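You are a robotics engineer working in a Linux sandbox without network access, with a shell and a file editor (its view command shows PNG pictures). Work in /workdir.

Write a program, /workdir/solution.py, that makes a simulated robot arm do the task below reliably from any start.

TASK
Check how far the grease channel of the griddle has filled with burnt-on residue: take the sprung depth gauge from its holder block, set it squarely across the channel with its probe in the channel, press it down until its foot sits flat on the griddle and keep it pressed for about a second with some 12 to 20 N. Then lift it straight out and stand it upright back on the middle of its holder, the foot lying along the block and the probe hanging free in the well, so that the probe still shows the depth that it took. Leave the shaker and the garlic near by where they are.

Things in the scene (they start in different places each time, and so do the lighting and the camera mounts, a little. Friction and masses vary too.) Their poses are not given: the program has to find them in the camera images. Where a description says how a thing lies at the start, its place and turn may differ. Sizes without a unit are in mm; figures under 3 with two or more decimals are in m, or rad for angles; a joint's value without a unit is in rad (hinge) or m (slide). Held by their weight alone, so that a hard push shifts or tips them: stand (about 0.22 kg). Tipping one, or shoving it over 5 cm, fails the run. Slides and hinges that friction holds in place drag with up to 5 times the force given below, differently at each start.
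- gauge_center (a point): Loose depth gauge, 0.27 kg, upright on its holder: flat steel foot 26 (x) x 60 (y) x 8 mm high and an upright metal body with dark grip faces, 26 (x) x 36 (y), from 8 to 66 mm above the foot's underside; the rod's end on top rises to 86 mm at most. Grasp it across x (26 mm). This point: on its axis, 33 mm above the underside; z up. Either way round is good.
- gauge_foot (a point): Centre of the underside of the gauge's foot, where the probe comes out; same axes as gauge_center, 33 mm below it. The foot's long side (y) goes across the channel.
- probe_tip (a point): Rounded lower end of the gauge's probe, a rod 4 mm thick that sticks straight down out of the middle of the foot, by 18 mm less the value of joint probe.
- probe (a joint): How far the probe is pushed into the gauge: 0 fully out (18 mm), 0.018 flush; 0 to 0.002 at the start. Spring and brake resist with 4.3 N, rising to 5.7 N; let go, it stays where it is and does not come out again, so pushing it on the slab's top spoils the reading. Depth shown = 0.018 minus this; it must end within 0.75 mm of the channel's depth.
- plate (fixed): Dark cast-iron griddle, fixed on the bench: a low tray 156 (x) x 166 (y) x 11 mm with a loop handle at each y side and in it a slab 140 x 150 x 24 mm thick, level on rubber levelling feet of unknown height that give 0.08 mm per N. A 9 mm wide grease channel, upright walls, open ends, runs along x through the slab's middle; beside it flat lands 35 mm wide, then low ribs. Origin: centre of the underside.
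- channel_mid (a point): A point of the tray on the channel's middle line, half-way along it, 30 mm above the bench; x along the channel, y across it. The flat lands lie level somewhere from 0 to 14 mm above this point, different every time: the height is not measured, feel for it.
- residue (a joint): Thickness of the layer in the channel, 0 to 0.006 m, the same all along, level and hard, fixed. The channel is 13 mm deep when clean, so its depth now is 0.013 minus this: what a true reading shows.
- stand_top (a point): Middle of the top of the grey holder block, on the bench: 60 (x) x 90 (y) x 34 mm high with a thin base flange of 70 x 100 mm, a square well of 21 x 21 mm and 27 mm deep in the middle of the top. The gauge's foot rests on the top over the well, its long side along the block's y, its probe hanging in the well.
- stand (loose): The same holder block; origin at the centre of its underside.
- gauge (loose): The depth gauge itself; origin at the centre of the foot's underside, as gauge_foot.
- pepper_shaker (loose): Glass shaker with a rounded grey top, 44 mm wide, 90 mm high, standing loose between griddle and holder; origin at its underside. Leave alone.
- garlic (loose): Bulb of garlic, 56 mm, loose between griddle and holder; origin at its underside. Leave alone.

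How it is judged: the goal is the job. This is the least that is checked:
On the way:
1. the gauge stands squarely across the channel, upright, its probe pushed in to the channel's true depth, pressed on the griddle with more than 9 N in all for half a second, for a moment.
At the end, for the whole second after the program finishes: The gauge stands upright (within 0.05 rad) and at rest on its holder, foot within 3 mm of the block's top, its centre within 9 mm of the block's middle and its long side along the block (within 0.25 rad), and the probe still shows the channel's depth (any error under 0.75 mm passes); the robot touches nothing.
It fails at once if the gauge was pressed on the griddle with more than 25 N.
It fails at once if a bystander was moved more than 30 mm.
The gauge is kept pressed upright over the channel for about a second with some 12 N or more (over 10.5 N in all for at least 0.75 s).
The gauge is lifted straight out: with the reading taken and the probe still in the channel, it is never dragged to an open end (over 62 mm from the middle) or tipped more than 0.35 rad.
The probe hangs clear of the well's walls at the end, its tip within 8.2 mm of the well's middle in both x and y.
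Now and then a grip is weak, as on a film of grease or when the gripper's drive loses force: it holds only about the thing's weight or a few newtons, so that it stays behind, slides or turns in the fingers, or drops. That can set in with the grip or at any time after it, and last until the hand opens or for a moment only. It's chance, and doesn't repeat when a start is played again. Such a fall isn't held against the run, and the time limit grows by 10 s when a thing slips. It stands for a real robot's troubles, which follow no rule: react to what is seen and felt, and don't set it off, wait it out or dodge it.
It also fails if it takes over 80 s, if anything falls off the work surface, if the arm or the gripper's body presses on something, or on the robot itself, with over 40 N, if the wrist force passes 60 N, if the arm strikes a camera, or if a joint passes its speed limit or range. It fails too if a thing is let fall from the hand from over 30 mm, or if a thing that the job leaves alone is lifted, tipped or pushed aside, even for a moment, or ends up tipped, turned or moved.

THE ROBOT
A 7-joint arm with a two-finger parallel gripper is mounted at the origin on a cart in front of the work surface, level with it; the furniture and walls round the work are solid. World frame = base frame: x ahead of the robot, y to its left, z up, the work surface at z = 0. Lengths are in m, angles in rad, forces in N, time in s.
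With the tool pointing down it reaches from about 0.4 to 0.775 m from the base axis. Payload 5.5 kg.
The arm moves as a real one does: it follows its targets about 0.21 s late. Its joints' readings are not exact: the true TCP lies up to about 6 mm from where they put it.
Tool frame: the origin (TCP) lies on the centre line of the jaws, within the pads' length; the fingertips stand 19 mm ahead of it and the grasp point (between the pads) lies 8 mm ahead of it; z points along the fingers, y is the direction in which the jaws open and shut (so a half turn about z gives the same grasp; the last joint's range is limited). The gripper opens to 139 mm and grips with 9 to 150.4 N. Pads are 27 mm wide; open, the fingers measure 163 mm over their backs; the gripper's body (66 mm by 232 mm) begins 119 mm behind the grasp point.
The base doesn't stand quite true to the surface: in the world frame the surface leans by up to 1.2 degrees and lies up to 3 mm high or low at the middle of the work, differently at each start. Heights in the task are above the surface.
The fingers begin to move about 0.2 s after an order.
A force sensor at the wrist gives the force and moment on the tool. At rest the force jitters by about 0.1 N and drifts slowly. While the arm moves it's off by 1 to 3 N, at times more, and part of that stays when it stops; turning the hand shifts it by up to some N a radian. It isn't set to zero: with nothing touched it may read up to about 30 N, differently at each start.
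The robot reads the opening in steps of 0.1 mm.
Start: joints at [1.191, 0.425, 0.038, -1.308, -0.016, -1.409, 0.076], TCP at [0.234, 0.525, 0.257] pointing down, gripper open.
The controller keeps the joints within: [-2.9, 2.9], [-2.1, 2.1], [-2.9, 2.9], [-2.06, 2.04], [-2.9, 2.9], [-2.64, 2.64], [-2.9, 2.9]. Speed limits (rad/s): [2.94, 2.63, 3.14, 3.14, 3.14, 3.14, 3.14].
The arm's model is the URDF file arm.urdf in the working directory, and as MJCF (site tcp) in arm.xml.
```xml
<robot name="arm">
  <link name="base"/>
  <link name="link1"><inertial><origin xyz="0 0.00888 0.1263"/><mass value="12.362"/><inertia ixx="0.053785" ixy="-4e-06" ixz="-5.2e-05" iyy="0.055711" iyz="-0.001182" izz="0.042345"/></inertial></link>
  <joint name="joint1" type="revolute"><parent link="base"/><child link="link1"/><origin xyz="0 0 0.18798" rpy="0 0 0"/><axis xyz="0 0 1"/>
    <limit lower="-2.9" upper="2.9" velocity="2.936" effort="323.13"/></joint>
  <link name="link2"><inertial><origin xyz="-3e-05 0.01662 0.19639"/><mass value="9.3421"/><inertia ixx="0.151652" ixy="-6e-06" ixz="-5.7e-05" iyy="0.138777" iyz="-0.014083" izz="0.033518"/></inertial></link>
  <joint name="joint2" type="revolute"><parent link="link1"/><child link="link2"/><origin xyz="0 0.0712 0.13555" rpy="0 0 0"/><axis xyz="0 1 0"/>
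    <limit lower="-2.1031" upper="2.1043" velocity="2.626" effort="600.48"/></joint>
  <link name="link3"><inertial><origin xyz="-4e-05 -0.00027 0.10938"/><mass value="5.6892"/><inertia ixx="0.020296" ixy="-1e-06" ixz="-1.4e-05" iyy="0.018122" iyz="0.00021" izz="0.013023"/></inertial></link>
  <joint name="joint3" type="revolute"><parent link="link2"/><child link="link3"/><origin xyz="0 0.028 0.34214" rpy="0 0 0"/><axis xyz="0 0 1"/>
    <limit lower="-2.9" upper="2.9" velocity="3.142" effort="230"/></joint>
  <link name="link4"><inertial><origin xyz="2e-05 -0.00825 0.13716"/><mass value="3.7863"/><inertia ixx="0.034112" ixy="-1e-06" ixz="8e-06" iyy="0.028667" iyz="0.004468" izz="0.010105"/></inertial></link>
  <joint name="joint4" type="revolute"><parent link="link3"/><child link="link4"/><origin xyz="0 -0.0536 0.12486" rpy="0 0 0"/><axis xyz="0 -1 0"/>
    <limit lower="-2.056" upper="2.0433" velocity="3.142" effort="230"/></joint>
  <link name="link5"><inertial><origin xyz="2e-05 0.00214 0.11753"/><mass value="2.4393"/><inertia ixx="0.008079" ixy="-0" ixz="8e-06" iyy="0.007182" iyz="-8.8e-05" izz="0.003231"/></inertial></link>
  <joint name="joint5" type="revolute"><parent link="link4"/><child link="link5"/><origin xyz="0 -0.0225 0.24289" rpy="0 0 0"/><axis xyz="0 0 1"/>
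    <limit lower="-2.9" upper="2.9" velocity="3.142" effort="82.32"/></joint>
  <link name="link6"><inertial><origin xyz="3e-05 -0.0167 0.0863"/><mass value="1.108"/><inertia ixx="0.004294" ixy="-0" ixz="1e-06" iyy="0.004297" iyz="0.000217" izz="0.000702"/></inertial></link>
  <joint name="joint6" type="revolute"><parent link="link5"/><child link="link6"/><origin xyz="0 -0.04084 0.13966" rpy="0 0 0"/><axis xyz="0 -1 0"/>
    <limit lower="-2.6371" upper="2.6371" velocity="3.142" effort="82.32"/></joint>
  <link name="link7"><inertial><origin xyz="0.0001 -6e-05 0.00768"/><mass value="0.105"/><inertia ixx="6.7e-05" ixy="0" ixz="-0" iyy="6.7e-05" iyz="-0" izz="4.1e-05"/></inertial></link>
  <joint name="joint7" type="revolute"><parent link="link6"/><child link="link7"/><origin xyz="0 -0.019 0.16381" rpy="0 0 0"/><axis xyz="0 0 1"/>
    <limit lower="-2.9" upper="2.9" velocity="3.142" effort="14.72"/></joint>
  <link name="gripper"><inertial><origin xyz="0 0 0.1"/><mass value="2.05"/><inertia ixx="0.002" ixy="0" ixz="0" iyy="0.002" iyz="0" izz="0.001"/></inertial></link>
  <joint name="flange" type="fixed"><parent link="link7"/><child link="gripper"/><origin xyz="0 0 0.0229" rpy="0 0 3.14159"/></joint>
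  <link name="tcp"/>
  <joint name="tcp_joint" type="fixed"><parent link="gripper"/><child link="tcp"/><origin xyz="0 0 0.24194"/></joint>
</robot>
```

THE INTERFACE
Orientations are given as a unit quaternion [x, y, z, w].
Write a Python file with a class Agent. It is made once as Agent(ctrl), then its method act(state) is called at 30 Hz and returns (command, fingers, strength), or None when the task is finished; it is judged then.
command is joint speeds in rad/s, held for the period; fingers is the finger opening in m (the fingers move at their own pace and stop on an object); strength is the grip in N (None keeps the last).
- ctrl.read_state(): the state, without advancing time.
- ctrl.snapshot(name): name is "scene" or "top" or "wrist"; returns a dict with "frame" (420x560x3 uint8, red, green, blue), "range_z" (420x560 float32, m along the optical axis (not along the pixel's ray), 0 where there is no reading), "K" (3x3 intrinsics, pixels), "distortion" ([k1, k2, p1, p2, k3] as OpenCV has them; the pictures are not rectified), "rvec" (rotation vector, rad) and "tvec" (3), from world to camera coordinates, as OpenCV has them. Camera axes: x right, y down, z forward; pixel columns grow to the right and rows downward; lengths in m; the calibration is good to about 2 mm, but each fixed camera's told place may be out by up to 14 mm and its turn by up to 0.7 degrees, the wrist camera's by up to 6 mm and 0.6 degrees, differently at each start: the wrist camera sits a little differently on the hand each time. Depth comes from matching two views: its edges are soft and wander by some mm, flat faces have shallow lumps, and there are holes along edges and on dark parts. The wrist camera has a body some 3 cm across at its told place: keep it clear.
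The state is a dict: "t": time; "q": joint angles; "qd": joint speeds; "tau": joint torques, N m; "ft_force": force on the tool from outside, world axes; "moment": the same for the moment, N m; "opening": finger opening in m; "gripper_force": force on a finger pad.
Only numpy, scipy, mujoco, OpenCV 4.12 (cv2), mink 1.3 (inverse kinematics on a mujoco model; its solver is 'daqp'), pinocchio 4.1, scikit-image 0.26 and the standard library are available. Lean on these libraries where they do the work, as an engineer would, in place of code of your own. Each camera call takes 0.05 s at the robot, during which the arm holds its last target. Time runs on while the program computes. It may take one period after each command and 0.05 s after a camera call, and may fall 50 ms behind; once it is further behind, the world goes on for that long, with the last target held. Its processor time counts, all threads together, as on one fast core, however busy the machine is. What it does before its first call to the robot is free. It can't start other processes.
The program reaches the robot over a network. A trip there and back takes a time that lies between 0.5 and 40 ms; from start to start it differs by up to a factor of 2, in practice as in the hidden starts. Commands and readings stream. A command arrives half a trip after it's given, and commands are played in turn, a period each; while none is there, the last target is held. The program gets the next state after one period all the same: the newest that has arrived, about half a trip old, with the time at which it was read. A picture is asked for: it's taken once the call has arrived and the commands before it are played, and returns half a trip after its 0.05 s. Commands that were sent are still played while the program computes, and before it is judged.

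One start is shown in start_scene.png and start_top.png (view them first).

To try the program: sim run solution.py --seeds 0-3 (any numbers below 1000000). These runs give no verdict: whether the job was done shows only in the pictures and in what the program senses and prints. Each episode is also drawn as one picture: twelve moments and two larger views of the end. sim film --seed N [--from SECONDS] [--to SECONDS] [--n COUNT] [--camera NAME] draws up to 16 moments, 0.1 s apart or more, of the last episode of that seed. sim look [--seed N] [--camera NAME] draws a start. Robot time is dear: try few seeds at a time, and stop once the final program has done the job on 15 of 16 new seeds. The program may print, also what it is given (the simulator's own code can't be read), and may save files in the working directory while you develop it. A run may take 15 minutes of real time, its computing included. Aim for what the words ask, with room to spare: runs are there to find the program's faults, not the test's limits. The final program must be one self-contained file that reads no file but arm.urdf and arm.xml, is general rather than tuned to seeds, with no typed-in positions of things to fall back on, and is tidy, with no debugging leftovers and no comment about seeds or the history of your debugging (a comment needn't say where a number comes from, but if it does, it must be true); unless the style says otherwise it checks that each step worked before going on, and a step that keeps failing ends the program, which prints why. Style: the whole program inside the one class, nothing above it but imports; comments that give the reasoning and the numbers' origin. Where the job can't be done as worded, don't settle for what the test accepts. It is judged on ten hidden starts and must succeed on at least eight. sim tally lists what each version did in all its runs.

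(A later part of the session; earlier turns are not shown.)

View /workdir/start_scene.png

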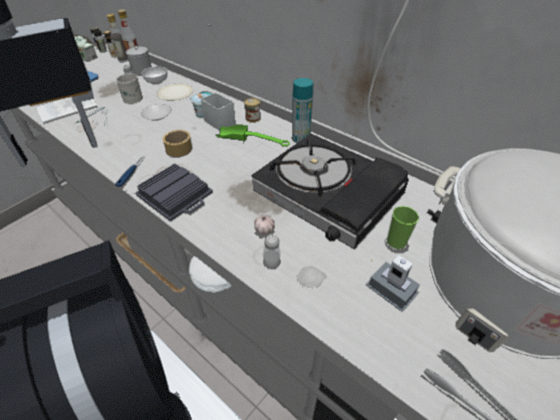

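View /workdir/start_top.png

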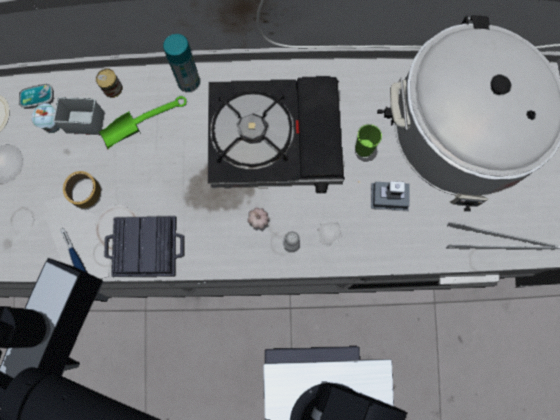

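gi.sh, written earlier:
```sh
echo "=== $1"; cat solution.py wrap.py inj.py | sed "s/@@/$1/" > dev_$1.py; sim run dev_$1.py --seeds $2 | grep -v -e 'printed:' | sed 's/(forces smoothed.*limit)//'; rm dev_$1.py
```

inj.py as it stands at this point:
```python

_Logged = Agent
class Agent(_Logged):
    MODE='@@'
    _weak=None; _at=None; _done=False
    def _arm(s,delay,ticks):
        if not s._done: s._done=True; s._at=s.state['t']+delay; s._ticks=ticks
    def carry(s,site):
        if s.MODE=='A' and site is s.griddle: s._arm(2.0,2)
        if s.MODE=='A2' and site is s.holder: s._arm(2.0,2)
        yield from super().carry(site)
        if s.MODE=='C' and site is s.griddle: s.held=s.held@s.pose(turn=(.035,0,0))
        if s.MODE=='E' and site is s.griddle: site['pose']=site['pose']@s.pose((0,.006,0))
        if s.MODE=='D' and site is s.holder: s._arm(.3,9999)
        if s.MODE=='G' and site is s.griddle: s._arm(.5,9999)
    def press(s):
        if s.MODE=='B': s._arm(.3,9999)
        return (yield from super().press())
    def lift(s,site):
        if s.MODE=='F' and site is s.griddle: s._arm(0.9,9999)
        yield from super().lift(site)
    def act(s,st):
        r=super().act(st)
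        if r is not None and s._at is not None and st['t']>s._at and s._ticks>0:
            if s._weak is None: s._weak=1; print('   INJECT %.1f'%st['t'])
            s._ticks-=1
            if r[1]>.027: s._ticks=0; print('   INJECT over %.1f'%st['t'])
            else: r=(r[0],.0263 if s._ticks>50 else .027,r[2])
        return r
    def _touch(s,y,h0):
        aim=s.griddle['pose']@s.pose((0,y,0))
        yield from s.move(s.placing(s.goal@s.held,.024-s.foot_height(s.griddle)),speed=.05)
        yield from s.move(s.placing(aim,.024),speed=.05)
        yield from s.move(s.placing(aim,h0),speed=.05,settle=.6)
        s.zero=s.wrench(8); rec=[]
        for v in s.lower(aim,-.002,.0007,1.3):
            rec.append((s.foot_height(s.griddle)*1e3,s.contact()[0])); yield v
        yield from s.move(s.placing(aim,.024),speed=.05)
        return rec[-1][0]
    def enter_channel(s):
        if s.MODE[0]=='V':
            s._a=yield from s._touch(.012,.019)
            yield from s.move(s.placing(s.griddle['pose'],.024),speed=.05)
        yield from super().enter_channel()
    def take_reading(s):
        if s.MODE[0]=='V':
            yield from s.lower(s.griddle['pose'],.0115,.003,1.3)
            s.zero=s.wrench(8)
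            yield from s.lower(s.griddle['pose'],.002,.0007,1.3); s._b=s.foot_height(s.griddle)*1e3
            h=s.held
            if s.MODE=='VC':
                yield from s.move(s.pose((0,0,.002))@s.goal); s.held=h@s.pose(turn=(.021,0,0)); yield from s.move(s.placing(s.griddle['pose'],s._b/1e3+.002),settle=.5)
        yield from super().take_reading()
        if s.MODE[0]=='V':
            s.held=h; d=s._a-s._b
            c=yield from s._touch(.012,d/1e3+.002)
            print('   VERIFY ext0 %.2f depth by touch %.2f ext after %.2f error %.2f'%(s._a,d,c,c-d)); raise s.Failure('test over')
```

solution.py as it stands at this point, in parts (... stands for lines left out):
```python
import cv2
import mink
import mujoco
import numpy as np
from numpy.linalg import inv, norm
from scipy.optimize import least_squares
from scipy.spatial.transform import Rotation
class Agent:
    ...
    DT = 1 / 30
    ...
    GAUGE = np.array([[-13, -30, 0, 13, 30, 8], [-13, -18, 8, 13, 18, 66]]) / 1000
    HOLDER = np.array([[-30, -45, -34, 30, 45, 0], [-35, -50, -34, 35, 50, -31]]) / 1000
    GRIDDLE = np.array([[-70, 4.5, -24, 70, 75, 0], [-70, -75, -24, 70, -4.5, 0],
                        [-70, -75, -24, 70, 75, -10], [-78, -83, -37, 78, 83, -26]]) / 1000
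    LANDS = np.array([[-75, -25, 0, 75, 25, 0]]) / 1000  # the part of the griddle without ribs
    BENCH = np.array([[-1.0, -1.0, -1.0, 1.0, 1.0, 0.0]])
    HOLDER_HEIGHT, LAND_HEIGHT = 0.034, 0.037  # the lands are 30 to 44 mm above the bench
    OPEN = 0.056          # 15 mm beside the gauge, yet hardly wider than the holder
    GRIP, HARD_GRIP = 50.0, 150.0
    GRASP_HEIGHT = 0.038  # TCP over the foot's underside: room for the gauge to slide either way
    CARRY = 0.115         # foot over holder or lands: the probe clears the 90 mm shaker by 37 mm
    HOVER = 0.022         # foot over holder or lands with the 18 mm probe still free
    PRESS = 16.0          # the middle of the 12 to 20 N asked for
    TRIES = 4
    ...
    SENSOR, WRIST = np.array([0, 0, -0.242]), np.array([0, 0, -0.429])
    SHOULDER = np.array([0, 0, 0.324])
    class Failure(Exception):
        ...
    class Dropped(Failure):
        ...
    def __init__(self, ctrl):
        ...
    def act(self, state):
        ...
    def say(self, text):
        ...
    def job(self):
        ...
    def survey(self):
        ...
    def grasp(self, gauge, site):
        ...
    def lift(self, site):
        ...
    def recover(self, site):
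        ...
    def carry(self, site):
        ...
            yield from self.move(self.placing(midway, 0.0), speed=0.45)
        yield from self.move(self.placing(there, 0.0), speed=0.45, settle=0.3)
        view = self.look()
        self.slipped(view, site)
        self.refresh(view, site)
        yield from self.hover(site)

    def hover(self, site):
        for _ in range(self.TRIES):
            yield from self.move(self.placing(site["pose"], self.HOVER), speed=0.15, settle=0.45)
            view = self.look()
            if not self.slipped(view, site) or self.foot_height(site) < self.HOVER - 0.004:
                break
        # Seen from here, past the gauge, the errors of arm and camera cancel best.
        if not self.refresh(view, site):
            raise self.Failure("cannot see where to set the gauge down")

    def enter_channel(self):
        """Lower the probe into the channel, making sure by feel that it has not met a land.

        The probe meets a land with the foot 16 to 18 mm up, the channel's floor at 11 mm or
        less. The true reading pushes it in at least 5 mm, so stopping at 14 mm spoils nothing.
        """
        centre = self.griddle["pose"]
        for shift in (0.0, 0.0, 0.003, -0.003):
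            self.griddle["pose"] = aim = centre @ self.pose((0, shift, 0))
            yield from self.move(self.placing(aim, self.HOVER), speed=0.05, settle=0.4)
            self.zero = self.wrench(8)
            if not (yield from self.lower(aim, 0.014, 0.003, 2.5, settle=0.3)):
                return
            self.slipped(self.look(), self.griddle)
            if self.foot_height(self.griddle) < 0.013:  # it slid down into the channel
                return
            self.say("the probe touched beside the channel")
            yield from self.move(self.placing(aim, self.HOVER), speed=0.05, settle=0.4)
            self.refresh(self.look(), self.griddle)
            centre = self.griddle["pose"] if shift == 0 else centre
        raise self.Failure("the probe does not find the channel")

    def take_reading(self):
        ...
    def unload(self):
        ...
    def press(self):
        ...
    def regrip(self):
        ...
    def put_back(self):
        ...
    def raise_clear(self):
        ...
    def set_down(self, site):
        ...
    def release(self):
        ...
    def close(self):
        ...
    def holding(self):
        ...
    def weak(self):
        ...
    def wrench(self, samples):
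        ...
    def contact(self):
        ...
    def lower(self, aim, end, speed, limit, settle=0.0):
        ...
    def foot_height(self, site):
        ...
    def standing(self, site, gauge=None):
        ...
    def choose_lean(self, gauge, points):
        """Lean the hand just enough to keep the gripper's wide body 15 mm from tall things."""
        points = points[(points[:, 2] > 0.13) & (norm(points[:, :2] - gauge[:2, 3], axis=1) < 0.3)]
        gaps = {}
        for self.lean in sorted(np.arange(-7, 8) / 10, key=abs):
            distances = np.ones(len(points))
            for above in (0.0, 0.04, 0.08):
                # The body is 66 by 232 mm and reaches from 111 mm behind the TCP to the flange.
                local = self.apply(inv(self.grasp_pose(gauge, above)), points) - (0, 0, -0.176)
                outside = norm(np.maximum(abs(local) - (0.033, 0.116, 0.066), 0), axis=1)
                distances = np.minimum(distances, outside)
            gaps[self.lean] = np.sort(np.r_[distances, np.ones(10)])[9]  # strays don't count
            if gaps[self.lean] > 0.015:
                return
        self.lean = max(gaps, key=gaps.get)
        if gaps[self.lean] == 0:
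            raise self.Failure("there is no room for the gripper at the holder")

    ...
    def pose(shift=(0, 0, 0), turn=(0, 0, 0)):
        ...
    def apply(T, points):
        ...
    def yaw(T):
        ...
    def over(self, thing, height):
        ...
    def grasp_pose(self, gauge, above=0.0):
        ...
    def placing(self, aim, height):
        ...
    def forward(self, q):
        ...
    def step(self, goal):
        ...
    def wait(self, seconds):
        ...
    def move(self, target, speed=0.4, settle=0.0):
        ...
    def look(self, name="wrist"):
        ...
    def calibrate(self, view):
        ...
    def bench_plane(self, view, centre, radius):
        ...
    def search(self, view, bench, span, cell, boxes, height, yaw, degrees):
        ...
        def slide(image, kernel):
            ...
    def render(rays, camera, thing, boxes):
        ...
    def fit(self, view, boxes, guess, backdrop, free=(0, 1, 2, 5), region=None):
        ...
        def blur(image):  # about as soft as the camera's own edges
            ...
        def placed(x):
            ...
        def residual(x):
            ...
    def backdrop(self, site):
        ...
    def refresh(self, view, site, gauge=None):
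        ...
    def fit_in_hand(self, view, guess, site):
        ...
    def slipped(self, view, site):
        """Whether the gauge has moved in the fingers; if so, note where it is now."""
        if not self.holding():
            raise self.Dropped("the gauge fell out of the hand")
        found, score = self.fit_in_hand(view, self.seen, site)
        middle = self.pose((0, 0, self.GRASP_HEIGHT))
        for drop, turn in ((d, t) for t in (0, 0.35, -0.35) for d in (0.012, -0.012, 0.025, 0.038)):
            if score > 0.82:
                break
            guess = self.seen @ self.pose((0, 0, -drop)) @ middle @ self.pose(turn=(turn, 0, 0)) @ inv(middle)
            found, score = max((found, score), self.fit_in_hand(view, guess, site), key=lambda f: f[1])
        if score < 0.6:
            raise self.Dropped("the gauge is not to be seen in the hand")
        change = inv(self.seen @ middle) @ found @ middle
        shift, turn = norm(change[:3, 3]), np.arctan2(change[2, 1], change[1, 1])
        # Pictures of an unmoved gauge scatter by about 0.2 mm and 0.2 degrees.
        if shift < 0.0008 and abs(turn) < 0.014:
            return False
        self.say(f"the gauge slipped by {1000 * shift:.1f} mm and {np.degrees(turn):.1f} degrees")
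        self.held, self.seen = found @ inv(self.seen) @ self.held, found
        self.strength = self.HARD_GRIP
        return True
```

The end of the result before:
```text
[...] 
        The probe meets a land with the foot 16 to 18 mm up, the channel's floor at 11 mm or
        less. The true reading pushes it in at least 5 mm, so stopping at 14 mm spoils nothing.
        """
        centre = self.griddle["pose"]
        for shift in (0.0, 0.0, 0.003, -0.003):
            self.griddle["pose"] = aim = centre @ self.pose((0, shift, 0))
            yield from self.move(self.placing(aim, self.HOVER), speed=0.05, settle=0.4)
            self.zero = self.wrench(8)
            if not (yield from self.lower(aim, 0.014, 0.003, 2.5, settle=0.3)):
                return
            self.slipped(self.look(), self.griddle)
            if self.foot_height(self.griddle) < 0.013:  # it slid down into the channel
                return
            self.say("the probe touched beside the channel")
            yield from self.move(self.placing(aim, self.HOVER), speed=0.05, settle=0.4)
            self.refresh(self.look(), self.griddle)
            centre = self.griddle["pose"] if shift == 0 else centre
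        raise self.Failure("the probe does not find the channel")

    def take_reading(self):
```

```bash
cd /workdir; head -10 ed1.py > ed3.py; cat >> ed3.py <<'E'
rep('''        centre = self.griddle["pose"]
        for shift''','''        centre, self.zero = self.griddle["pose"], self.wrench(6)
        if self.foot_height(self.griddle) < 0.013:  # it has slid down into the channel already
            return
        for shift''')
rep('''            if self.foot_height(self.griddle) < 0.013:  # it slid down into the channel
''','''            if self.foot_height(self.griddle) < 0.013:
''')
rep('''    def hover(self, site):
''','''    def hover(self, site):
        """Come down to just over site. A gauge that slides down is not pulled up again."""
''')
open('solution.py','w').write(s)
E
python ed3.py
python - <<'E'
s=open('inj.py').read()
s=s.replace("        yield from super().lift(site)","        if s.MODE=='H' and site is s.griddle: s._arm(1.9,9999)\n        yield from super().lift(site)")
s=s.replace(".0263 if","(.0269 if s.MODE=='H' else .0263) if")
open('inj.py','w').write(s)
E
bash gi.sh D 105; bash gi.sh F 106; bash gi.sh H 107
```

```text
=== D
seed 105: ran (39.96 s, 0.84 s of it while the program computed)
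  peaks : {'wrist_N': 13.38, 'joint_speed': 0.39}
     28.1 s  pressed flat with 15.5 N
       press: probe h 4.9 foot h -0.5 end h -1.2  Fmax 15.4 t>12 1.6 roll -0.06/-0.17 turned -0.00 deg Fy -1.1
       INJECT 36.2
       gf low at 36.49 0.022358755522873253
     36.8 s  the gauge slipped by 23.9 mm and 0.4 degrees
       gf back at 36.83 0.0
       INJECT over 36.8
     38.6 s  done: the gauge stands 3.4 mm from the holder's middle
    log r_2.0997 min score 0.92
seed 105 drawn, picture: /workdir/pics/film_42_105.png
1 run
=== F
seed 106: ran (48.62 s, 0.59 s of it while the program computed)
  peaks : {'wrist_N': 12.97, 'joint_speed': 0.39}
     27.7 s  pressed flat with 15.4 N
       press: probe h 5.7 foot h 0.0 end h -0.6  Fmax 15.4 t>12 1.6 roll -0.07/-0.14 turned -0.00 deg Fy -0.7
       INJECT 28.7
       gf low at 29.00 1.306152194738388
     29.9 s  the gauge slipped by 28.1 mm and -0.7 degrees
     29.9 s  renewing the grip
       gf back at 29.90 0.0
       INJECT over 29.9
       refresh 38.0 True [-1.4  1.6 -0.3] 0.99
       refresh 39.7 True [ 1.6 -1.5  0.4] 0.96
     47.1 s  done: the gauge stands 0.9 mm from the holder's middle
    log r_0.5058 min score 0.93
seed 106 drawn, picture: /workdir/pics/film_43_106.png
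1 run
=== H
seed 107: ran (54.32 s, 0.63 s of it while the program computed)
  peaks : {'wrist_N': 12.2, 'joint_speed': 0.38}
      8.6 s  the gauge slipped by 0.2 mm and 0.9 degrees
      8.6 s  renewing the grip
     33.4 s  pressed flat with 15.3 N
       press: probe h 5.1 foot h 0.3 end h -0.3  Fmax 15.3 t>12 1.6 roll 0.06/-0.08 turned -0.00 deg Fy -1.1
       INJECT 35.3
       gf low at 35.57 10.144725143909454
     35.6 s  the gauge slipped by 29.4 mm and 0.7 degrees
     35.6 s  renewing the grip
       gf back at 35.63 0.0
       INJECT over 35.6
     52.9 s  done: the gauge stands 0.9 mm from the holder's middle
    log r_-0.7434 min score 0.91
seed 107 drawn, picture: /workdir/pics/film_44_107.png
1 run
```

```bash
cd /workdir; sed -i 's/abs(turn) < 0.014/abs(turn) < 0.02/; s/scatter by about 0.2 mm and 0.2 degrees/differ by up to 0.4 mm and 0.9 degrees/' solution.py
sed -i "s/s._arm(1.9,9999)/s._arm(2.25,9999)/; s/        if s.MODE=='D' and/        if s.MODE=='P' and site is s.holder: site['pose']=site['pose']@s.pose((.003,.005,0))\n        if s.MODE=='D' and/" inj.py; bash gi.sh H 107; bash gi.sh P 105
```

```text
=== H
seed 107: ran (62.9 s, 1.14 s of it while the program computed)
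  peaks : {'wrist_N': 13.06, 'joint_speed': 0.38}
       press: probe h 5.1 foot h 0.2 end h -4.0  Fmax 9.7 t>12 0.0 roll -0.03/0.03 turned 0.00 deg Fy 0.1
     30.7 s  the gauge slipped by 3.9 mm and 0.3 degrees
     30.7 s  the press did not hold
     39.5 s  pressed flat with 15.2 N
       press: probe h 0.7 foot h 0.2 end h -0.5  Fmax 15.1 t>12 1.6 roll -0.07/-0.19 turned -0.00 deg Fy -1.2
       INJECT 41.8
       gf low at 42.04 13.513538539409637
     43.1 s  the gauge slipped by 113.0 mm and -0.4 degrees
     43.1 s  renewing the grip
       gf back at 43.14 0.0
       INJECT over 43.1
     61.4 s  done: the gauge stands 1.1 mm from the holder's middle
    log r_-0.7434 min score 0.91
seed 107 drawn, picture: /workdir/pics/film_45_107.png
1 run
=== P
seed 105: ran (54.37 s, 2.07 s of it while the program computed)
  peaks : {'wrist_N': 13.14, 'joint_speed': 0.39}
     29.0 s  pressed flat with 15.3 N
       press: probe h 4.9 foot h -0.5 end h -1.2  Fmax 15.3 t>12 1.6 roll 0.08/-0.05 turned -0.00 deg Fy -1.0
       refresh 44.9 True [-4.8 -4.4 -0.1] 0.97
     44.9 s  the gauge does not stand right on the holder
     53.0 s  done: the gauge stands 0.6 mm from the holder's middle
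    log r_2.0997 min score 0.92
seed 105 drawn, picture: /workdir/pics/film_46_105.png
1 run
```

```bash
cd /workdir; sed -i "s/s._arm(2.25,9999)/s._arm(2.25,14)/" inj.py; bash gi.sh H 107
```

```bash
cd /workdir; sed -n 1,440p solution.py; awk 'length>115' solution.py
```

```text
=== H
seed 107: ran (51.78 s, 0.67 s of it while the program computed)
  peaks : {'wrist_N': 12.98, 'joint_speed': 0.38}
     28.0 s  pressed flat with 15.1 N
       press: probe h 5.1 foot h 0.3 end h -0.4  Fmax 15.1 t>12 1.6 roll -0.04/-0.12 turned -0.00 deg Fy -2.2
       INJECT 30.4
       gf low at 30.59 9.01095986366272
     31.7 s  the gauge fell out of the hand
       gf back at 31.69 0.0
     50.3 s  done: the gauge stands 0.3 mm from the holder's middle
    log r_-0.7434 min score 0.91
seed 107 drawn, picture: /workdir/pics/film_47_107.png
1 run
```

```text
import cv2
import mink
import mujoco
import numpy as np
from numpy.linalg import inv, norm
from scipy.optimize import least_squares
from scipy.spatial.transform import Rotation


class Agent:
    """Takes the depth of the griddle's channel with the gauge and puts the gauge back.

    The top camera only tells where to look. Gauge, holder and channel are then all measured
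    with the wrist camera from close by, so that its errors and the arm's nearly cancel.
    The steps are generators that yield one joint command a period. Poses are 4x4 matrices.
    """

    DT = 1 / 30

    # Shapes as boxes (low corner, high corner), sizes from the task. Origins: the middle of the
    # foot's underside, of the holder's top, and of the channel at the level of the lands. So the
    # gauge, standing rightly on either, has that thing's pose. The channel is drawn half filled.
    GAUGE = np.array([[-13, -30, 0, 13, 30, 8], [-13, -18, 8, 13, 18, 66]]) / 1000
    HOLDER = np.array([[-30, -45, -34, 30, 45, 0], [-35, -50, -34, 35, 50, -31]]) / 1000
    GRIDDLE = np.array([[-70, 4.5, -24, 70, 75, 0], [-70, -75, -24, 70, -4.5, 0],
                        [-70, -75, -24, 70, 75, -10], [-78, -83, -37, 78, 83, -26]]) / 1000
    LANDS = np.array([[-75, -25, 0, 75, 25, 0]]) / 1000  # the part of the griddle without ribs
    BENCH = np.array([[-1.0, -1.0, -1.0, 1.0, 1.0, 0.0]])
    HOLDER_HEIGHT, LAND_HEIGHT = 0.034, 0.037  # the lands are 30 to 44 mm above the bench

    OPEN = 0.056          # 15 mm beside the gauge, yet hardly wider than the holder
    GRIP, HARD_GRIP = 50.0, 150.0
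    GRASP_HEIGHT = 0.038  # TCP over the foot's underside: room for the gauge to slide either way
    CARRY = 0.115         # foot over holder or lands: the probe clears the 90 mm shaker by 37 mm
    HOVER = 0.022         # foot over holder or lands with the 18 mm probe still free
    PRESS = 16.0          # the middle of the 12 to 20 N asked for
    TRIES = 4

    # From the arm's model: the flange and joint 6 in the tool frame, joint 2 in the world.
    SENSOR, WRIST = np.array([0, 0, -0.242]), np.array([0, 0, -0.429])
    SHOULDER = np.array([0, 0, 0.324])

    class Failure(Exception):
        """A step that cannot be completed."""

    class Dropped(Failure):
        """The gauge is no longer in the hand."""

    def __init__(self, ctrl):
        self.ctrl = ctrl
        self.model = mujoco.MjModel.from_xml_path("arm.xml")
        self.data = mujoco.MjData(self.model)
        self.config = mink.Configuration(self.model)
        self.reach = mink.FrameTask("tcp", "site", position_cost=1.0, orientation_cost=0.5)
        # The spare joint keeps the elbow up, away from the bench and the scene camera.
        self.elbow = mink.PostureTask(self.model, cost=[0, 0, 2e-3, 0, 0, 0, 0], gain=0.05)
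        self.elbow.set_target(np.zeros(7))
        self.limits = [mink.ConfigurationLimit(self.model, min_distance_from_limits=0.03),
                       mink.VelocityLimit(self.model, {f"joint{i}": 1.8 for i in range(1, 8)})]
        self.script = self.job()
        self.fingers, self.strength = self.OPEN, self.GRIP
        self.state = self.hand = self.goal = None
        self.wrenches, self.zero = [], np.zeros(6)
        self.rays = {}
        self.mount = None        # the wrist camera in the tool frame, as told
        self.mount_error = 0.0   # its error along the jaws
        self.holder = self.griddle = None  # each a dict: pose, boxes, bench
        self.lean = 0.0          # of the hand about the jaws' axis, when grasping
        self.held = None         # the gauge in the tool frame
        self.seen = None         # the same as the camera sees it, with that view's bias

    def act(self, state):
        self.state = state
        self.hand = self.forward(state["q"])
        self.wrenches.append(np.r_[state["ft_force"], state["moment"]])
        if self.goal is None:
            self.config.update(np.array(state["q"]))
            self.goal = self.hand
        try:
            speeds = next(self.script)
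        except self.Failure as why:
            self.say(f"giving up: {why}")
            return None
        except StopIteration:
            return None
        if self.held is not None and self.weak():
            self.strength = self.HARD_GRIP
        return speeds, self.fingers, self.strength

    def say(self, text):
        print(f"{self.state['t']:5.1f} s  {text}")

    # ---------------------------------------------------------------- the job

    def job(self):
        gauge = yield from self.survey()
        yield from self.grasp(gauge, self.holder)
        yield from self.lift(self.holder)
        try:
            yield from self.carry(self.griddle)
            yield from self.enter_channel()
        except self.Dropped:
            yield from self.recover(self.griddle)
            yield from self.unload()
        yield from self.take_reading()
        yield from self.lift(self.griddle)
        try:
            yield from self.carry(self.holder)
        except self.Dropped:
            yield from self.recover(self.holder)
            yield from self.raise_clear()
        yield from self.put_back()

    def survey(self):
        """Find griddle and holder; return the gauge's pose, with the hand above it."""
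        top = self.look("top")
        # The search covers the bench from 0.32 to 0.84 m ahead, a little more than the arm's reach.
        bench, span = self.bench_plane(top, (0.58, 0.0), 0.5), (0.26, 0.7)
        loaded = np.r_[self.HOLDER, self.GAUGE]
        griddle = self.search(top, bench, span, 0.005, self.GRIDDLE, self.LAND_HEIGHT, 0, range(-45, 45, 10))
        rough = self.search(top, bench, span, 0.005, loaded, self.HOLDER_HEIGHT, 0, range(-90, 90, 15))

        for _ in range(self.TRIES):
            yield from self.move(self.over(griddle, 0.15), settle=0.4)
            self.calibrate(self.look())
            view = self.look()
            bench, fits = self.bench_plane(view, griddle[:2, 3], 0.2), []
            # The slab is nearly square: only the channel tells which way it lies.
            yaw = self.yaw(griddle)
            for option in (yaw, yaw - np.copysign(np.pi / 2, yaw)):
                guess = self.search(view, bench, (0.14, 0.14), 0.003, self.GRIDDLE, self.LAND_HEIGHT,
                                    option, (-6, 0, 6))
                fits.append(self.fit(view, self.GRIDDLE, guess, [(bench, self.BENCH)], region=self.LANDS))
            griddle, score = max(fits, key=lambda found: found[1])
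            if score > 0.85:
                break
        else:
            raise self.Failure("the griddle's channel is not to be seen")
        self.griddle = dict(pose=griddle, boxes=self.GRIDDLE, bench=bench)

        holder = rough
        for _ in range(self.TRIES):
            yield from self.move(self.over(holder, 0.15), speed=0.5, settle=0.4)
            view = self.look()
            bench = self.bench_plane(view, holder[:2, 3], 0.2)
            guess = self.search(view, bench, (0.1, 0.1), 0.003, loaded, self.HOLDER_HEIGHT,
                                self.yaw(holder), range(-24, 25, 6))
            holder, score = self.fit(view, self.HOLDER, guess, [(bench, self.BENCH), (guess, self.GAUGE)])
            self.holder = dict(pose=holder, boxes=self.HOLDER, bench=bench)
            gauge, gauge_score = self.fit(view, self.GAUGE, holder, self.backdrop(self.holder))
            if min(score, gauge_score) > 0.8:
                break
        else:
            raise self.Failure("the gauge is not to be seen on its holder")
        # Having seen the holder with both cameras, shift the top camera's points to agree.
        self.choose_lean(gauge, top["points"] + holder[:3, 3] - rough[:3, 3])
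        # A leaning hand may put the wrist beyond reach at the griddle. Then set the gauge down
        # the other way round, which leans the hand back towards the robot.
        wrist = self.apply(self.grasp_pose(griddle, self.CARRY), self.WRIST)
        if self.lean and norm(wrist - self.SHOULDER) > 0.8:  # the arm is straight at 0.85 m
            self.griddle["pose"] = griddle @ self.pose(turn=(0, 0, np.pi))
        yield from self.move(self.grasp_pose(gauge, 0.075))
        return gauge

    def grasp(self, gauge, site):
        """Grip the gauge, which stands on site at about the given pose."""
        for _ in range(self.TRIES):
            yield from self.release()
            yield from self.move(self.grasp_pose(gauge), speed=0.15, settle=0.4)
            view = self.look()
            self.refresh(view, site, gauge)
            # It stands on site, so it takes its height and tilt from there.
            found, score = self.fit(view, self.GAUGE, self.standing(site, gauge), self.backdrop(site))
            if score < 0.75:
                continue
            off_centre, gauge = abs((inv(self.hand) @ found)[1, 3]), found
            if off_centre > 0.002:  # closing would drag the probe sideways
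                continue
            yield from self.close()
            if not self.holding():
                continue
            # The pads square and centre the gauge; along them it stays where it stood.
            self.held = inv(self.grasp_pose(np.eye(4)))
            self.held[[0, 2], 3] = (inv(self.hand) @ gauge)[[0, 2], 3]
            self.seen, score = self.fit_in_hand(self.look(), self.held, site)
            if score > 0.75:
                return
        raise self.Failure("cannot get hold of the gauge")

    def lift(self, site):
        """Draw the gauge straight up. If the grip proves weak, stand it down and grip it anew."""
        for _ in range(self.TRIES):
            start = self.goal @ self.held
            try:
                # At the first stop the probe is still inside, so a slip there does no harm.
                for height, speed in ((0.005, 0.02), (0.03, 0.05), (self.CARRY, 0.15)):
                    yield from self.move(self.placing(start, height), speed, settle=0.3)
                    if self.slipped(self.look(), site) or self.weak():
                        break
                else:
                    return
                self.say("renewing the grip")
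                yield from self.set_down(site)
                yield from self.grasp(self.standing(site), site)
            except self.Dropped:
                yield from self.recover(site)
        raise self.Failure("the gauge keeps slipping when lifted")

    def recover(self, site):
        """Pick up a dropped gauge, if it has come to stand with its probe in the well or channel."""
        self.say("the gauge fell out of the hand")
        yield from self.release()
        if (inv(site["pose"]) @ self.goal)[2, 3] < 0.11:  # rise straight, it may be between the fingers
            yield from self.move(self.pose((0, 0, 0.05)) @ self.goal, speed=0.15)
        yield from self.move(self.grasp_pose(site["pose"], 0.09), speed=0.15, settle=0.4)
        gauge, score = self.fit(self.look(), self.GAUGE, site["pose"], self.backdrop(site))
        _, across, height = (inv(site["pose"]) @ gauge)[:3, 3]
        # Anywhere else it has landed on its probe, which does not come out again.
        if score < 0.8 or abs(height) > 0.003 or abs(across) > (0.0035 if site is self.griddle else 0.01):
            raise self.Failure("the gauge was dropped where it cannot give a true reading")
        yield from self.grasp(gauge, site)

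    def carry(self, site):
        """Bring the lifted gauge over site, above the bystanders, and down to just over it."""
        here, there = self.goal @ self.held, site["pose"] @ self.pose((0, 0, self.CARRY))
        if here[:3, 0] @ there[:3, 0] < 0:
            # A half turn must go the way for which joint 7 has room, so fix its midpoint.
            turn = np.copysign(np.pi / 2, self.config.q[6])
            midway = self.pose((here[:3, 3] + there[:3, 3]) / 2, (0, 0, self.yaw(here) + turn))
            yield from self.move(self.placing(midway, 0.0), speed=0.45)
        yield from self.move(self.placing(there, 0.0), speed=0.45, settle=0.3)
        view = self.look()
        self.slipped(view, site)
        self.refresh(view, site)
        yield from self.hover(site)

    def hover(self, site):
        """Come down to just over site. A gauge that slides down is not pulled up again."""
        for _ in range(self.TRIES):
            yield from self.move(self.placing(site["pose"], self.HOVER), speed=0.15, settle=0.45)
            view = self.look()
            if not self.slipped(view, site) or self.foot_height(site) < self.HOVER - 0.004:
                break
        # Seen from here, past the gauge, the errors of arm and camera cancel best.
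        if not self.refresh(view, site):
            raise self.Failure("cannot see where to set the gauge down")

    def enter_channel(self):
        """Lower the probe into the channel, making sure by feel that it has not met a land.

        The probe meets a land with the foot 16 to 18 mm up, the channel's floor at 11 mm or
        less. The true reading pushes it in at least 5 mm, so stopping at 14 mm spoils nothing.
        """
        centre, self.zero = self.griddle["pose"], self.wrench(6)
        if self.foot_height(self.griddle) < 0.013:  # it has slid down into the channel already
            return
        for shift in (0.0, 0.0, 0.003, -0.003):
            self.griddle["pose"] = aim = centre @ self.pose((0, shift, 0))
            yield from self.move(self.placing(aim, self.HOVER), speed=0.05, settle=0.4)
            self.zero = self.wrench(8)
            if not (yield from self.lower(aim, 0.014, 0.003, 2.5, settle=0.3)):
                return
            self.slipped(self.look(), self.griddle)
            if self.foot_height(self.griddle) < 0.013:
                return
            self.say("the probe touched beside the channel")
            yield from self.move(self.placing(aim, self.HOVER), speed=0.05, settle=0.4)
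            self.refresh(self.look(), self.griddle)
            centre = self.griddle["pose"] if shift == 0 else centre
        raise self.Failure("the probe does not find the channel")

    def take_reading(self):
        # Once the probe stands on the channel's floor it bears the gauge, which can then no longer
        # slide down. So a look at that moment tells for sure how far the foot has still to go.
        yield from self.lower(self.griddle["pose"], 0.002, 0.003, 2.5)
        yield from self.wait(0.25)
        if self.slipped(self.look(), self.griddle):
            yield from self.unload()
        turn = 0.0
        for _ in range(2 * self.TRIES):
            edge = yield from self.press()
            slipped = self.slipped(self.look(), self.griddle)
            if edge == 0 and abs(self.foot_height(self.griddle)) < 0.002:
                if slipped:  # it stands safely now: start the way back with a sound grip
                    yield from self.regrip()
                return
            if edge:
                # Steps of 0.012 rad are 0.36 mm at the foot's end; halve them on overshooting.
                self.say("the foot stands on one end")
                turn = -turn / 2 if turn * edge < 0 else turn or 0.012 * edge
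                self.held = self.held @ self.pose(turn=(-turn, 0, 0))
            else:
                self.say("the press did not hold")
                yield from self.regrip()
            yield from self.unload()
        raise self.Failure("cannot press the foot flat on the griddle")

    def unload(self):
        """Raise the gauge until it hangs free, then square it up and zero the force sensor.

        Turning it under load makes the foot stick and slip, with peaks of nearly 10 N.
        """
        yield from self.raise_clear()
        self.slipped(self.look(), self.griddle)
        height = max(self.foot_height(self.griddle), 0.002)
        yield from self.move(self.placing(self.griddle["pose"], height), speed=0.02, settle=0.5)
        self.zero = self.wrench(6)

    def press(self):
        """Push the probe home and hold the gauge with PRESS for 1.2 s.

        Returns 0 if that is done with the foot flat, 1 or -1 if the foot stands on its +y or -y
        end, and None if the force does not build up.
        """
        # The probe resists with under 6 N, so more is the foot. The arm runs on for about 0.3 s and
        # was measured to add up to 16 N per mm, so even an early touch stays under 20 N.
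        yield from self.lower(self.griddle["pose"], 0.0012, 0.0025, 7.5)
        bias, offsets = 0.0, []
        for _ in range(round(9 / self.DT)):
            force, moment = self.contact()
            if force < 6.5:
                # The probe alone gives no moment about the foot's middle: this is sensor error.
                bias += 0.1 * (moment - bias)
            if abs(force - self.PRESS) < 2.5:
                # How far from its middle the foot bears its share, all but the probe's 5 N.
                offsets.append((moment - bias) / (force - 5))
            else:
                offsets.clear()
            if len(offsets) * self.DT > 0.4 and abs(np.mean(offsets)) > 0.02:  # its ends are at 0.03
                return np.sign(np.mean(offsets))
            if len(offsets) * self.DT > 1.2:
                self.say(f"pressed flat with {force:.1f} N")
                return 0
            if self.foot_height(self.griddle) < -0.004:  # the hand slides down the gauge
                break
            # At 16 N per mm this gain has a time constant of 0.5 s, safely over the arm's lag.
            speed = np.clip(1.3e-4 * (self.PRESS - force), -0.004, 0.0013)
            yield self.step(self.pose(-speed * self.DT * self.griddle["pose"][:3, 2]) @ self.goal)
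        return None

    def regrip(self):
        """Renew the grip on the gauge while its probe is in the channel."""
        if self.foot_height(self.griddle) < 0.003:
            yield from self.grasp(self.standing(self.griddle), self.griddle)
            return
        # Standing on its probe it would topple, so open only a crack and only for a moment.
        self.fingers = self.state["opening"] + 0.008
        yield from self.wait(0.15)
        yield from self.close()

    def put_back(self):
        for _ in range(self.TRIES):
            yield from self.set_down(self.holder)
            gauge = self.standing(self.holder)
            yield from self.release()
            yield from self.move(self.goal @ self.pose((0, 0, -0.07)), speed=0.15, settle=0.4)
            view = self.look()
            gauge, score = self.fit(view, self.GAUGE, gauge, self.backdrop(self.holder))
            self.refresh(view, self.holder, gauge)
            error = inv(self.holder["pose"]) @ gauge
            # Half of what is allowed, and the foot down on the block.
            if score > 0.8 and norm(error[:2, 3]) < 0.004 and abs(error[2, 3]) < 0.002 and abs(self.yaw(error)) < 0.12:
                self.say(f"done: the gauge stands {1000 * norm(error[:2, 3]):.1f} mm from the holder's middle")
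                return
            self.say("the gauge does not stand right on the holder")
            yield from self.grasp(gauge, self.holder)
            yield from self.raise_clear()
        raise self.Failure("cannot stand the gauge on the middle of its holder")

    def raise_clear(self):
        """Take the foot just off its support, with the probe still inside."""
        yield from self.move(self.pose((0, 0, 0.004)) @ self.goal, speed=0.02, settle=0.35)

    def set_down(self, site):
        """Lower the gauge until its foot is felt on site."""
        if self.foot_height(site) > self.HOVER + 0.004:
            yield from self.hover(site)
        for _ in range(self.TRIES):
            aim, height = site["pose"], self.foot_height(site)
            if height < 0.001:
                return
            yield from self.move(self.placing(aim, height), speed=0.05, settle=0.35)
            self.zero = self.wrench(5)
            # The limits are under the gauge's weight, so they are felt even with no grip at all.
            if not (yield from self.lower(aim, 0.0025, 0.003 if site is self.griddle else 0.008, 2.0)):
                yield from self.lower(aim, -0.003, 0.0015, 1.5)
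            yield from self.wait(0.3)
            self.slipped(self.look(), site)
            if self.foot_height(site) < 0.002:
                return
            yield from self.raise_clear()
            self.refresh(self.look(), site)
        raise self.Failure("the gauge's foot does not come down")

    # ---------------------------------------------------------------- hand and touch

    def release(self):
        self.held, self.fingers, self.strength = None, self.OPEN, self.GRIP
        for _ in range(round(2 / self.DT)):
            if self.state["opening"] > self.OPEN - 0.005:
                return
            yield self.step(self.goal)
        raise self.Failure("the fingers do not open")

    def close(self):
        self.fingers = 0.0
        yield from self.wait(0.7)  # 0.2 s to start, then travel and building up the force

    def holding(self):
        return abs(self.state["opening"] - 0.026) < 0.003

    def weak(self):
        """Whether the pad force has faded: the one warning that can come before a slip."""
        return self.state["gripper_force"] < 0.7 * self.GRIP

    def wrench(self, samples):
        return np.mean(self.wrenches[-samples:], axis=0)

    def contact(self):
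        """Force up the gauge's axis, and moment about the foot's short axis, since zeroing."""
        force, moment = np.split(self.wrench(2) - self.zero, 2)
        gauge = self.hand @ self.held
        moment = moment - np.cross(gauge[:3, 3] - self.apply(self.hand, self.SENSOR), force)
        return force @ gauge[:3, 2], moment @ gauge[:3, 0]

    def lower(self, aim, end, speed, limit, settle=0.0):
        """Sink the foot to the height end over aim; return True on meeting the force limit."""
        height = (inv(aim) @ self.goal @ self.held)[2, 3]
        while height > end or settle > 0:
            if self.contact()[0] > limit:
                return True
            if height <= end:
                settle -= self.DT
            else:
                height = max(end, height - speed * self.DT)
            yield self.step(self.placing(aim, height))
        return False

    def foot_height(self, site):
        return (inv(site["pose"]) @ self.hand @ self.held)[2, 3]
            if score > 0.8 and norm(error[:2, 3]) < 0.004 and abs(error[2, 3]) < 0.002 and abs(self.yaw(error)) < 0.12:
        seconds = max(1.875 * norm(shift) / speed, np.sqrt(5.8 * norm(shift) / 0.8), 1.875 * norm(turn) / 1.2, 0.15)
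            flat = cv2.undistortPoints(pixels.reshape(-1, 1, 2).astype(np.float32), K, np.array(shot["distortion"]))
```

```bash
cd /workdir; head -10 ed1.py > ed4.py; cat >> ed4.py <<'E'
rep('''            if score > 0.75:
                return
''','''            if score > 0.75:
                # The camera's bias is about 1 degree at most; more means the gauge stood tilted.
                if abs((inv(self.held) @ self.seen)[2, 1]) > 0.03:
                    self.held = self.seen
                return
''')
sub('regrip','''
    def regrip(self, attempt):
        """Renew the grip on the gauge while its probe is in the channel."""
        if self.foot_height(self.griddle) < 0.0015:
            yield from self.grasp(self.standing(self.griddle), self.griddle)
            return
        # Standing on its probe it would topple, so open only a crack and only for a moment;
        # a little more each time that has not helped.
        self.fingers = self.state["opening"] + min(0.008 + 0.004 * attempt, 0.016)
        yield from self.wait(0.15 + 0.1 * attempt)
        yield from self.close()
''')
s=s.replace("self.regrip()","self.regrip(attempt)")
rep("for _ in range(2 * self.TRIES):","for attempt in range(2 * self.TRIES):")
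rep("tells for sure how far","tells how far")
rep("stick and slip, with peaks of nearly 10 N","stick and slip, which can add nearly 10 N")
rep("has that thing's pose. The channel is drawn half filled.","has that thing's pose. What the task leaves open (the\n    # residue, the levelling feet, the flange's thickness) is drawn at a middling size.")
rep('''            # Half of what is allowed, and the foot down on the block.
            if score > 0.8 and norm(error[:2, 3]) < 0.004 and abs(error[2, 3]) < 0.002 and abs(self.yaw(error)) < 0.12:
                self.say(f"done: the gauge stands {1000 * norm(error[:2, 3]):.1f} mm from the holder's middle")
''','''            off_centre, height, turn = norm(error[:2, 3]), abs(error[2, 3]), abs(self.yaw(error))
            # About half of what is allowed, and the foot down on the block.
            if score > 0.8 and off_centre < 0.004 and height < 0.002 and turn < 0.12:
                self.say(f"done: the gauge stands {1000 * off_centre:.1f} mm from the holder's middle")
''')
rep('''        seconds = max(1.875 * norm(shift) / speed, np.sqrt(5.8 * norm(shift) / 0.8), 1.875 * norm(turn) / 1.2, 0.15)
''','''        seconds = max(1.875 * norm(shift) / speed, np.sqrt(5.8 * norm(shift) / 0.8),
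                      1.875 * norm(turn) / 1.2, 0.15)
''')
rep('''astype(np.float32), K, np.array(shot["distortion"]))''','''astype(np.float32), K,
                                       np.array(shot["distortion"]))''')
rep('''        for self.lean in sorted(np.arange(-7, 8) / 10, key=abs):
''','''        for lean in sorted(np.arange(-7, 8) / 10, key=abs):
            self.lean = lean
''')
s=s.replace("            gaps[self.lean] = np","            gaps[lean] = np").replace("            if gaps[self.lean] > 0.015","            if gaps[lean] > 0.015")
open('solution.py','w').write(s)
E
python ed4.py; sim run solution.py --seeds 200-207 | grep -v printed: | sed 's/(forces smoothed.*limit)//'
```

```text
seed 200: ran (45.78 s, 1.32 s of it while the program computed)
  peaks : {'wrist_N': 13.53, 'joint_speed': 0.36}
     28.8 s  pressed flat with 15.9 N
     44.4 s  done: the gauge stands 1.0 mm from the holder's middle
seed 201: ran (44.94 s, 1.03 s of it while the program computed)
  peaks : {'wrist_N': 13.68, 'joint_speed': 0.35}
     28.2 s  pressed flat with 15.9 N
     43.6 s  done: the gauge stands 1.8 mm from the holder's middle
seed 202: ran (44.82 s, 1.25 s of it while the program computed)
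  peaks : {'wrist_N': 13.77, 'joint_speed': 0.36}
     28.1 s  pressed flat with 15.7 N
     43.4 s  done: the gauge stands 0.6 mm from the holder's middle
seed 203: ran (46.08 s, 1.24 s of it while the program computed)
  peaks : {'wrist_N': 12.84, 'joint_speed': 0.36}
     29.6 s  pressed flat with 15.3 N
     44.7 s  done: the gauge stands 0.3 mm from the holder's middle
seed 204: ran (44.68 s, 0.82 s of it while the program computed)
  peaks : {'wrist_N': 14.01, 'joint_speed': 0.41}
     28.0 s  pressed flat with 16.0 N
     43.3 s  done: the gauge stands 0.3 mm from the holder's middle
seed 205: ran (45.03 s, 0.96 s of it while the program computed)
  peaks : {'wrist_N': 12.37, 'joint_speed': 0.48}
     28.4 s  pressed flat with 15.4 N
     43.6 s  done: the gauge stands 0.8 mm from the holder's middle
seed 206: ran (46.29 s, 1.25 s of it while the program computed)
  peaks : {'wrist_N': 12.89, 'joint_speed': 0.36}
      8.9 s  the gauge slipped by 4.8 mm and -0.0 degrees
      8.9 s  renewing the grip
     30.4 s  pressed flat with 15.4 N
     44.9 s  done: the gauge stands 0.9 mm from the holder's middle
seed 207: ran (46.33 s, 1.35 s of it while the program computed)
  peaks : {'wrist_N': 12.7, 'joint_speed': 0.39}
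     29.4 s  pressed flat with 15.9 N
     45.0 s  done: the gauge stands 0.3 mm from the holder's middle
seed 200 drawn, picture: /workdir/pics/film_55_200.png
seed 201 drawn, picture: /workdir/pics/film_55_201.png
seed 202 drawn, picture: /workdir/pics/film_55_202.png
seed 203 drawn, picture: /workdir/pics/film_55_203.png
seed 204 drawn, picture: /workdir/pics/film_55_204.png
seed 205 drawn, picture: /workdir/pics/film_55_205.png
seed 206 drawn, picture: /workdir/pics/film_55_206.png
seed 207 drawn, picture: /workdir/pics/film_55_207.png
8 run
```

```bash
cd /workdir; sim run solution.py --seeds 208-215 | grep -v -e printed: -e drawn | sed 's/(forces smoothed.*limit)//'; python - <<'E'
import cv2,glob,numpy as np
im=[]
for s in range(200,216):
    a=cv2.imread(glob.glob(f'pics/film_*_{s}.png')[0]); w=cv2.resize(a[780:1010,200:420],(220,230)); t=cv2.resize(a[675:,600:],(307,230)); u=cv2.resize(a[:225,:300],(307,230)); v=cv2.resize(a[450:675,900:],(307,230))
    b=np.hstack([w,u,v])[:, :]; b=cv2.resize(b,(640,176)); cv2.putText(b,str(s),(2,170),0,.6,(0,0,255),2); im.append(b)
im+= [im[0]*0]*2
cv2.imwrite('m.png',np.vstack([np.hstack(im[i:i+3]) for i in range(0,18,3)]))
E
```

View /workdir/m.png

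```text
seed 208: ran (42.68 s, 0.84 s of it while the program computed)
  peaks : {'wrist_N': 12.78, 'joint_speed': 0.41}
     27.0 s  pressed flat with 15.4 N
     41.3 s  done: the gauge stands 1.9 mm from the holder's middle
seed 209: ran (45.58 s, 1.13 s of it while the program computed)
  peaks : {'wrist_N': 12.31, 'joint_speed': 0.29}
     29.1 s  pressed flat with 15.1 N
     44.2 s  done: the gauge stands 1.4 mm from the holder's middle
seed 210: ran (44.36 s, 1.43 s of it while the program computed)
  peaks : {'wrist_N': 13.98, 'joint_speed': 0.36}
     28.1 s  pressed flat with 16.1 N
     43.0 s  done: the gauge stands 0.8 mm from the holder's middle
seed 211: ran (46.36 s, 1.44 s of it while the program computed)
  peaks : {'wrist_N': 13.34, 'joint_speed': 0.4}
     29.8 s  pressed flat with 15.4 N
     45.0 s  done: the gauge stands 1.8 mm from the holder's middle
seed 212: ran (44.92 s, 0.68 s of it while the program computed)
  peaks : {'wrist_N': 13.09, 'joint_speed': 0.38}
     28.2 s  pressed flat with 15.2 N
     43.5 s  done: the gauge stands 0.8 mm from the holder's middle
seed 213: ran (53.33 s, 2.04 s of it while the program computed)
  peaks : {'wrist_N': 12.06, 'joint_speed': 0.42}
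     33.7 s  pressed flat with 15.0 N
     52.0 s  done: the gauge stands 1.1 mm from the holder's middle
seed 214: ran (46.64 s, 1.21 s of it while the program computed)
  peaks : {'wrist_N': 12.56, 'joint_speed': 0.46}
     29.6 s  pressed flat with 15.3 N
     45.3 s  done: the gauge stands 1.4 mm from the holder's middle
seed 215: ran (43.53 s, 1.11 s of it while the program computed)
  peaks : {'wrist_N': 13.64, 'joint_speed': 0.4}
     27.7 s  pressed flat with 15.4 N
     42.1 s  done: the gauge stands 0.5 mm from the holder's middle
8 run
```

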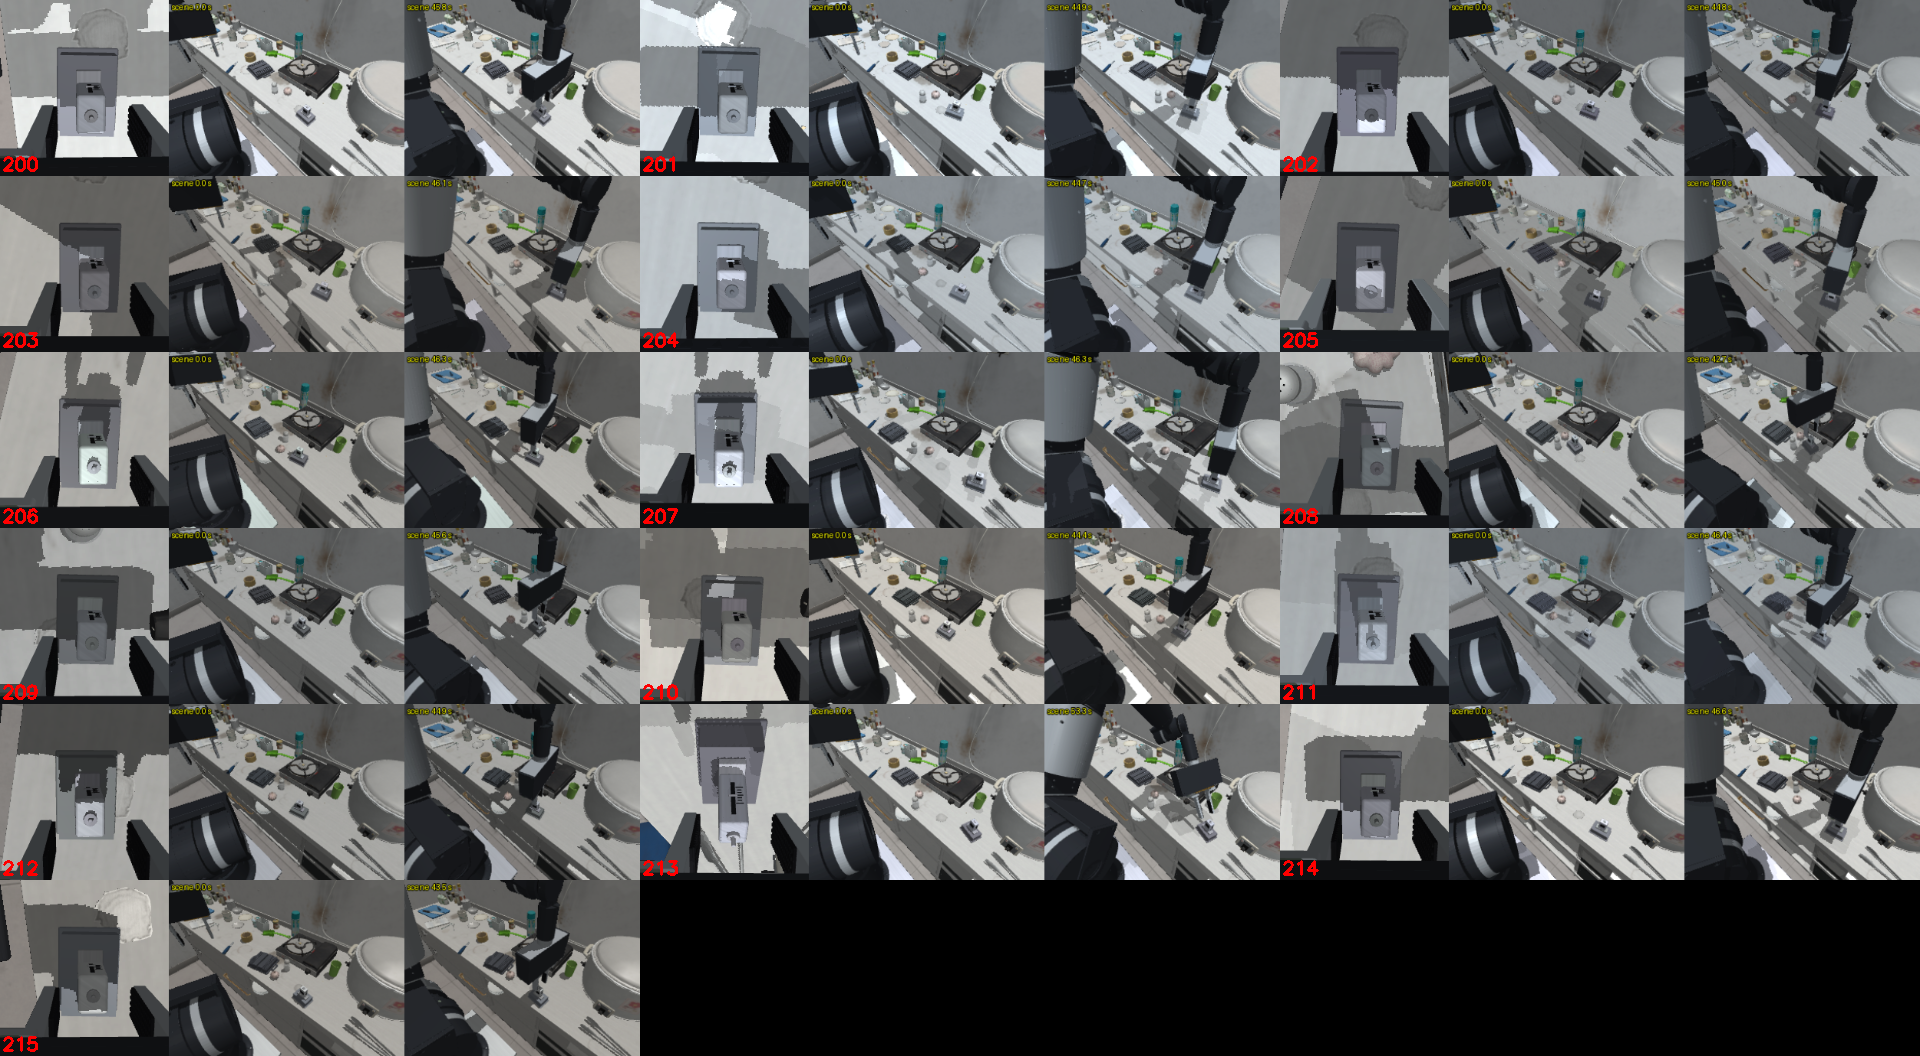

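```bash
cd /workdir; mkdir -p dev && mv base.py core.py dev.py e0.py e1.py ed?.py inj.py job1.py lib.py show.py t?.py wrap.py *.sh looks.txt m*.png d dev/; rm -rf __pycache__; ls; grep -n -i -E "seed|pickle|debug|open\(" solution.py; sim tally | tail -8
```

```text
arm.urdf
arm.xml
dev
pics
solution.py
start_scene.png
start_top.png
version 18, dev_F.py: 1 runs, on seeds 106; peak wrist force 13 N, highest fall 6 mm, largest shift of a thing to be left alone 0 mm
version 19, dev_D.py: 1 runs, on seeds 105; peak wrist force 13 N, highest fall 0 mm, largest shift of a thing to be left alone 0 mm
version 20, dev_F.py: 1 runs, on seeds 106; peak wrist force 13 N, highest fall 1 mm, largest shift of a thing to be left alone 0 mm
version 21, dev_H.py: 1 runs, on seeds 107; peak wrist force 12 N, highest fall 9 mm, largest shift of a thing to be left alone 0 mm
version 22, dev_H.py: 1 runs, on seeds 107; peak wrist force 13 N, highest fall 17 mm, largest shift of a thing to be left alone 0 mm
version 23, dev_P.py: 1 runs, on seeds 105; peak wrist force 13 N, highest fall 0 mm, largest shift of a thing to be left alone 0 mm
version 24, dev_H.py: 1 runs, on seeds 107; peak wrist force 13 N, highest fall 9 mm, largest shift of a thing to be left alone 0 mm
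version 25, solution.py as it stands: 16 runs, on seeds 200-215; peak wrist force 14 N, highest fall 0 mm, largest shift of a thing to be left alone 0 mm
```

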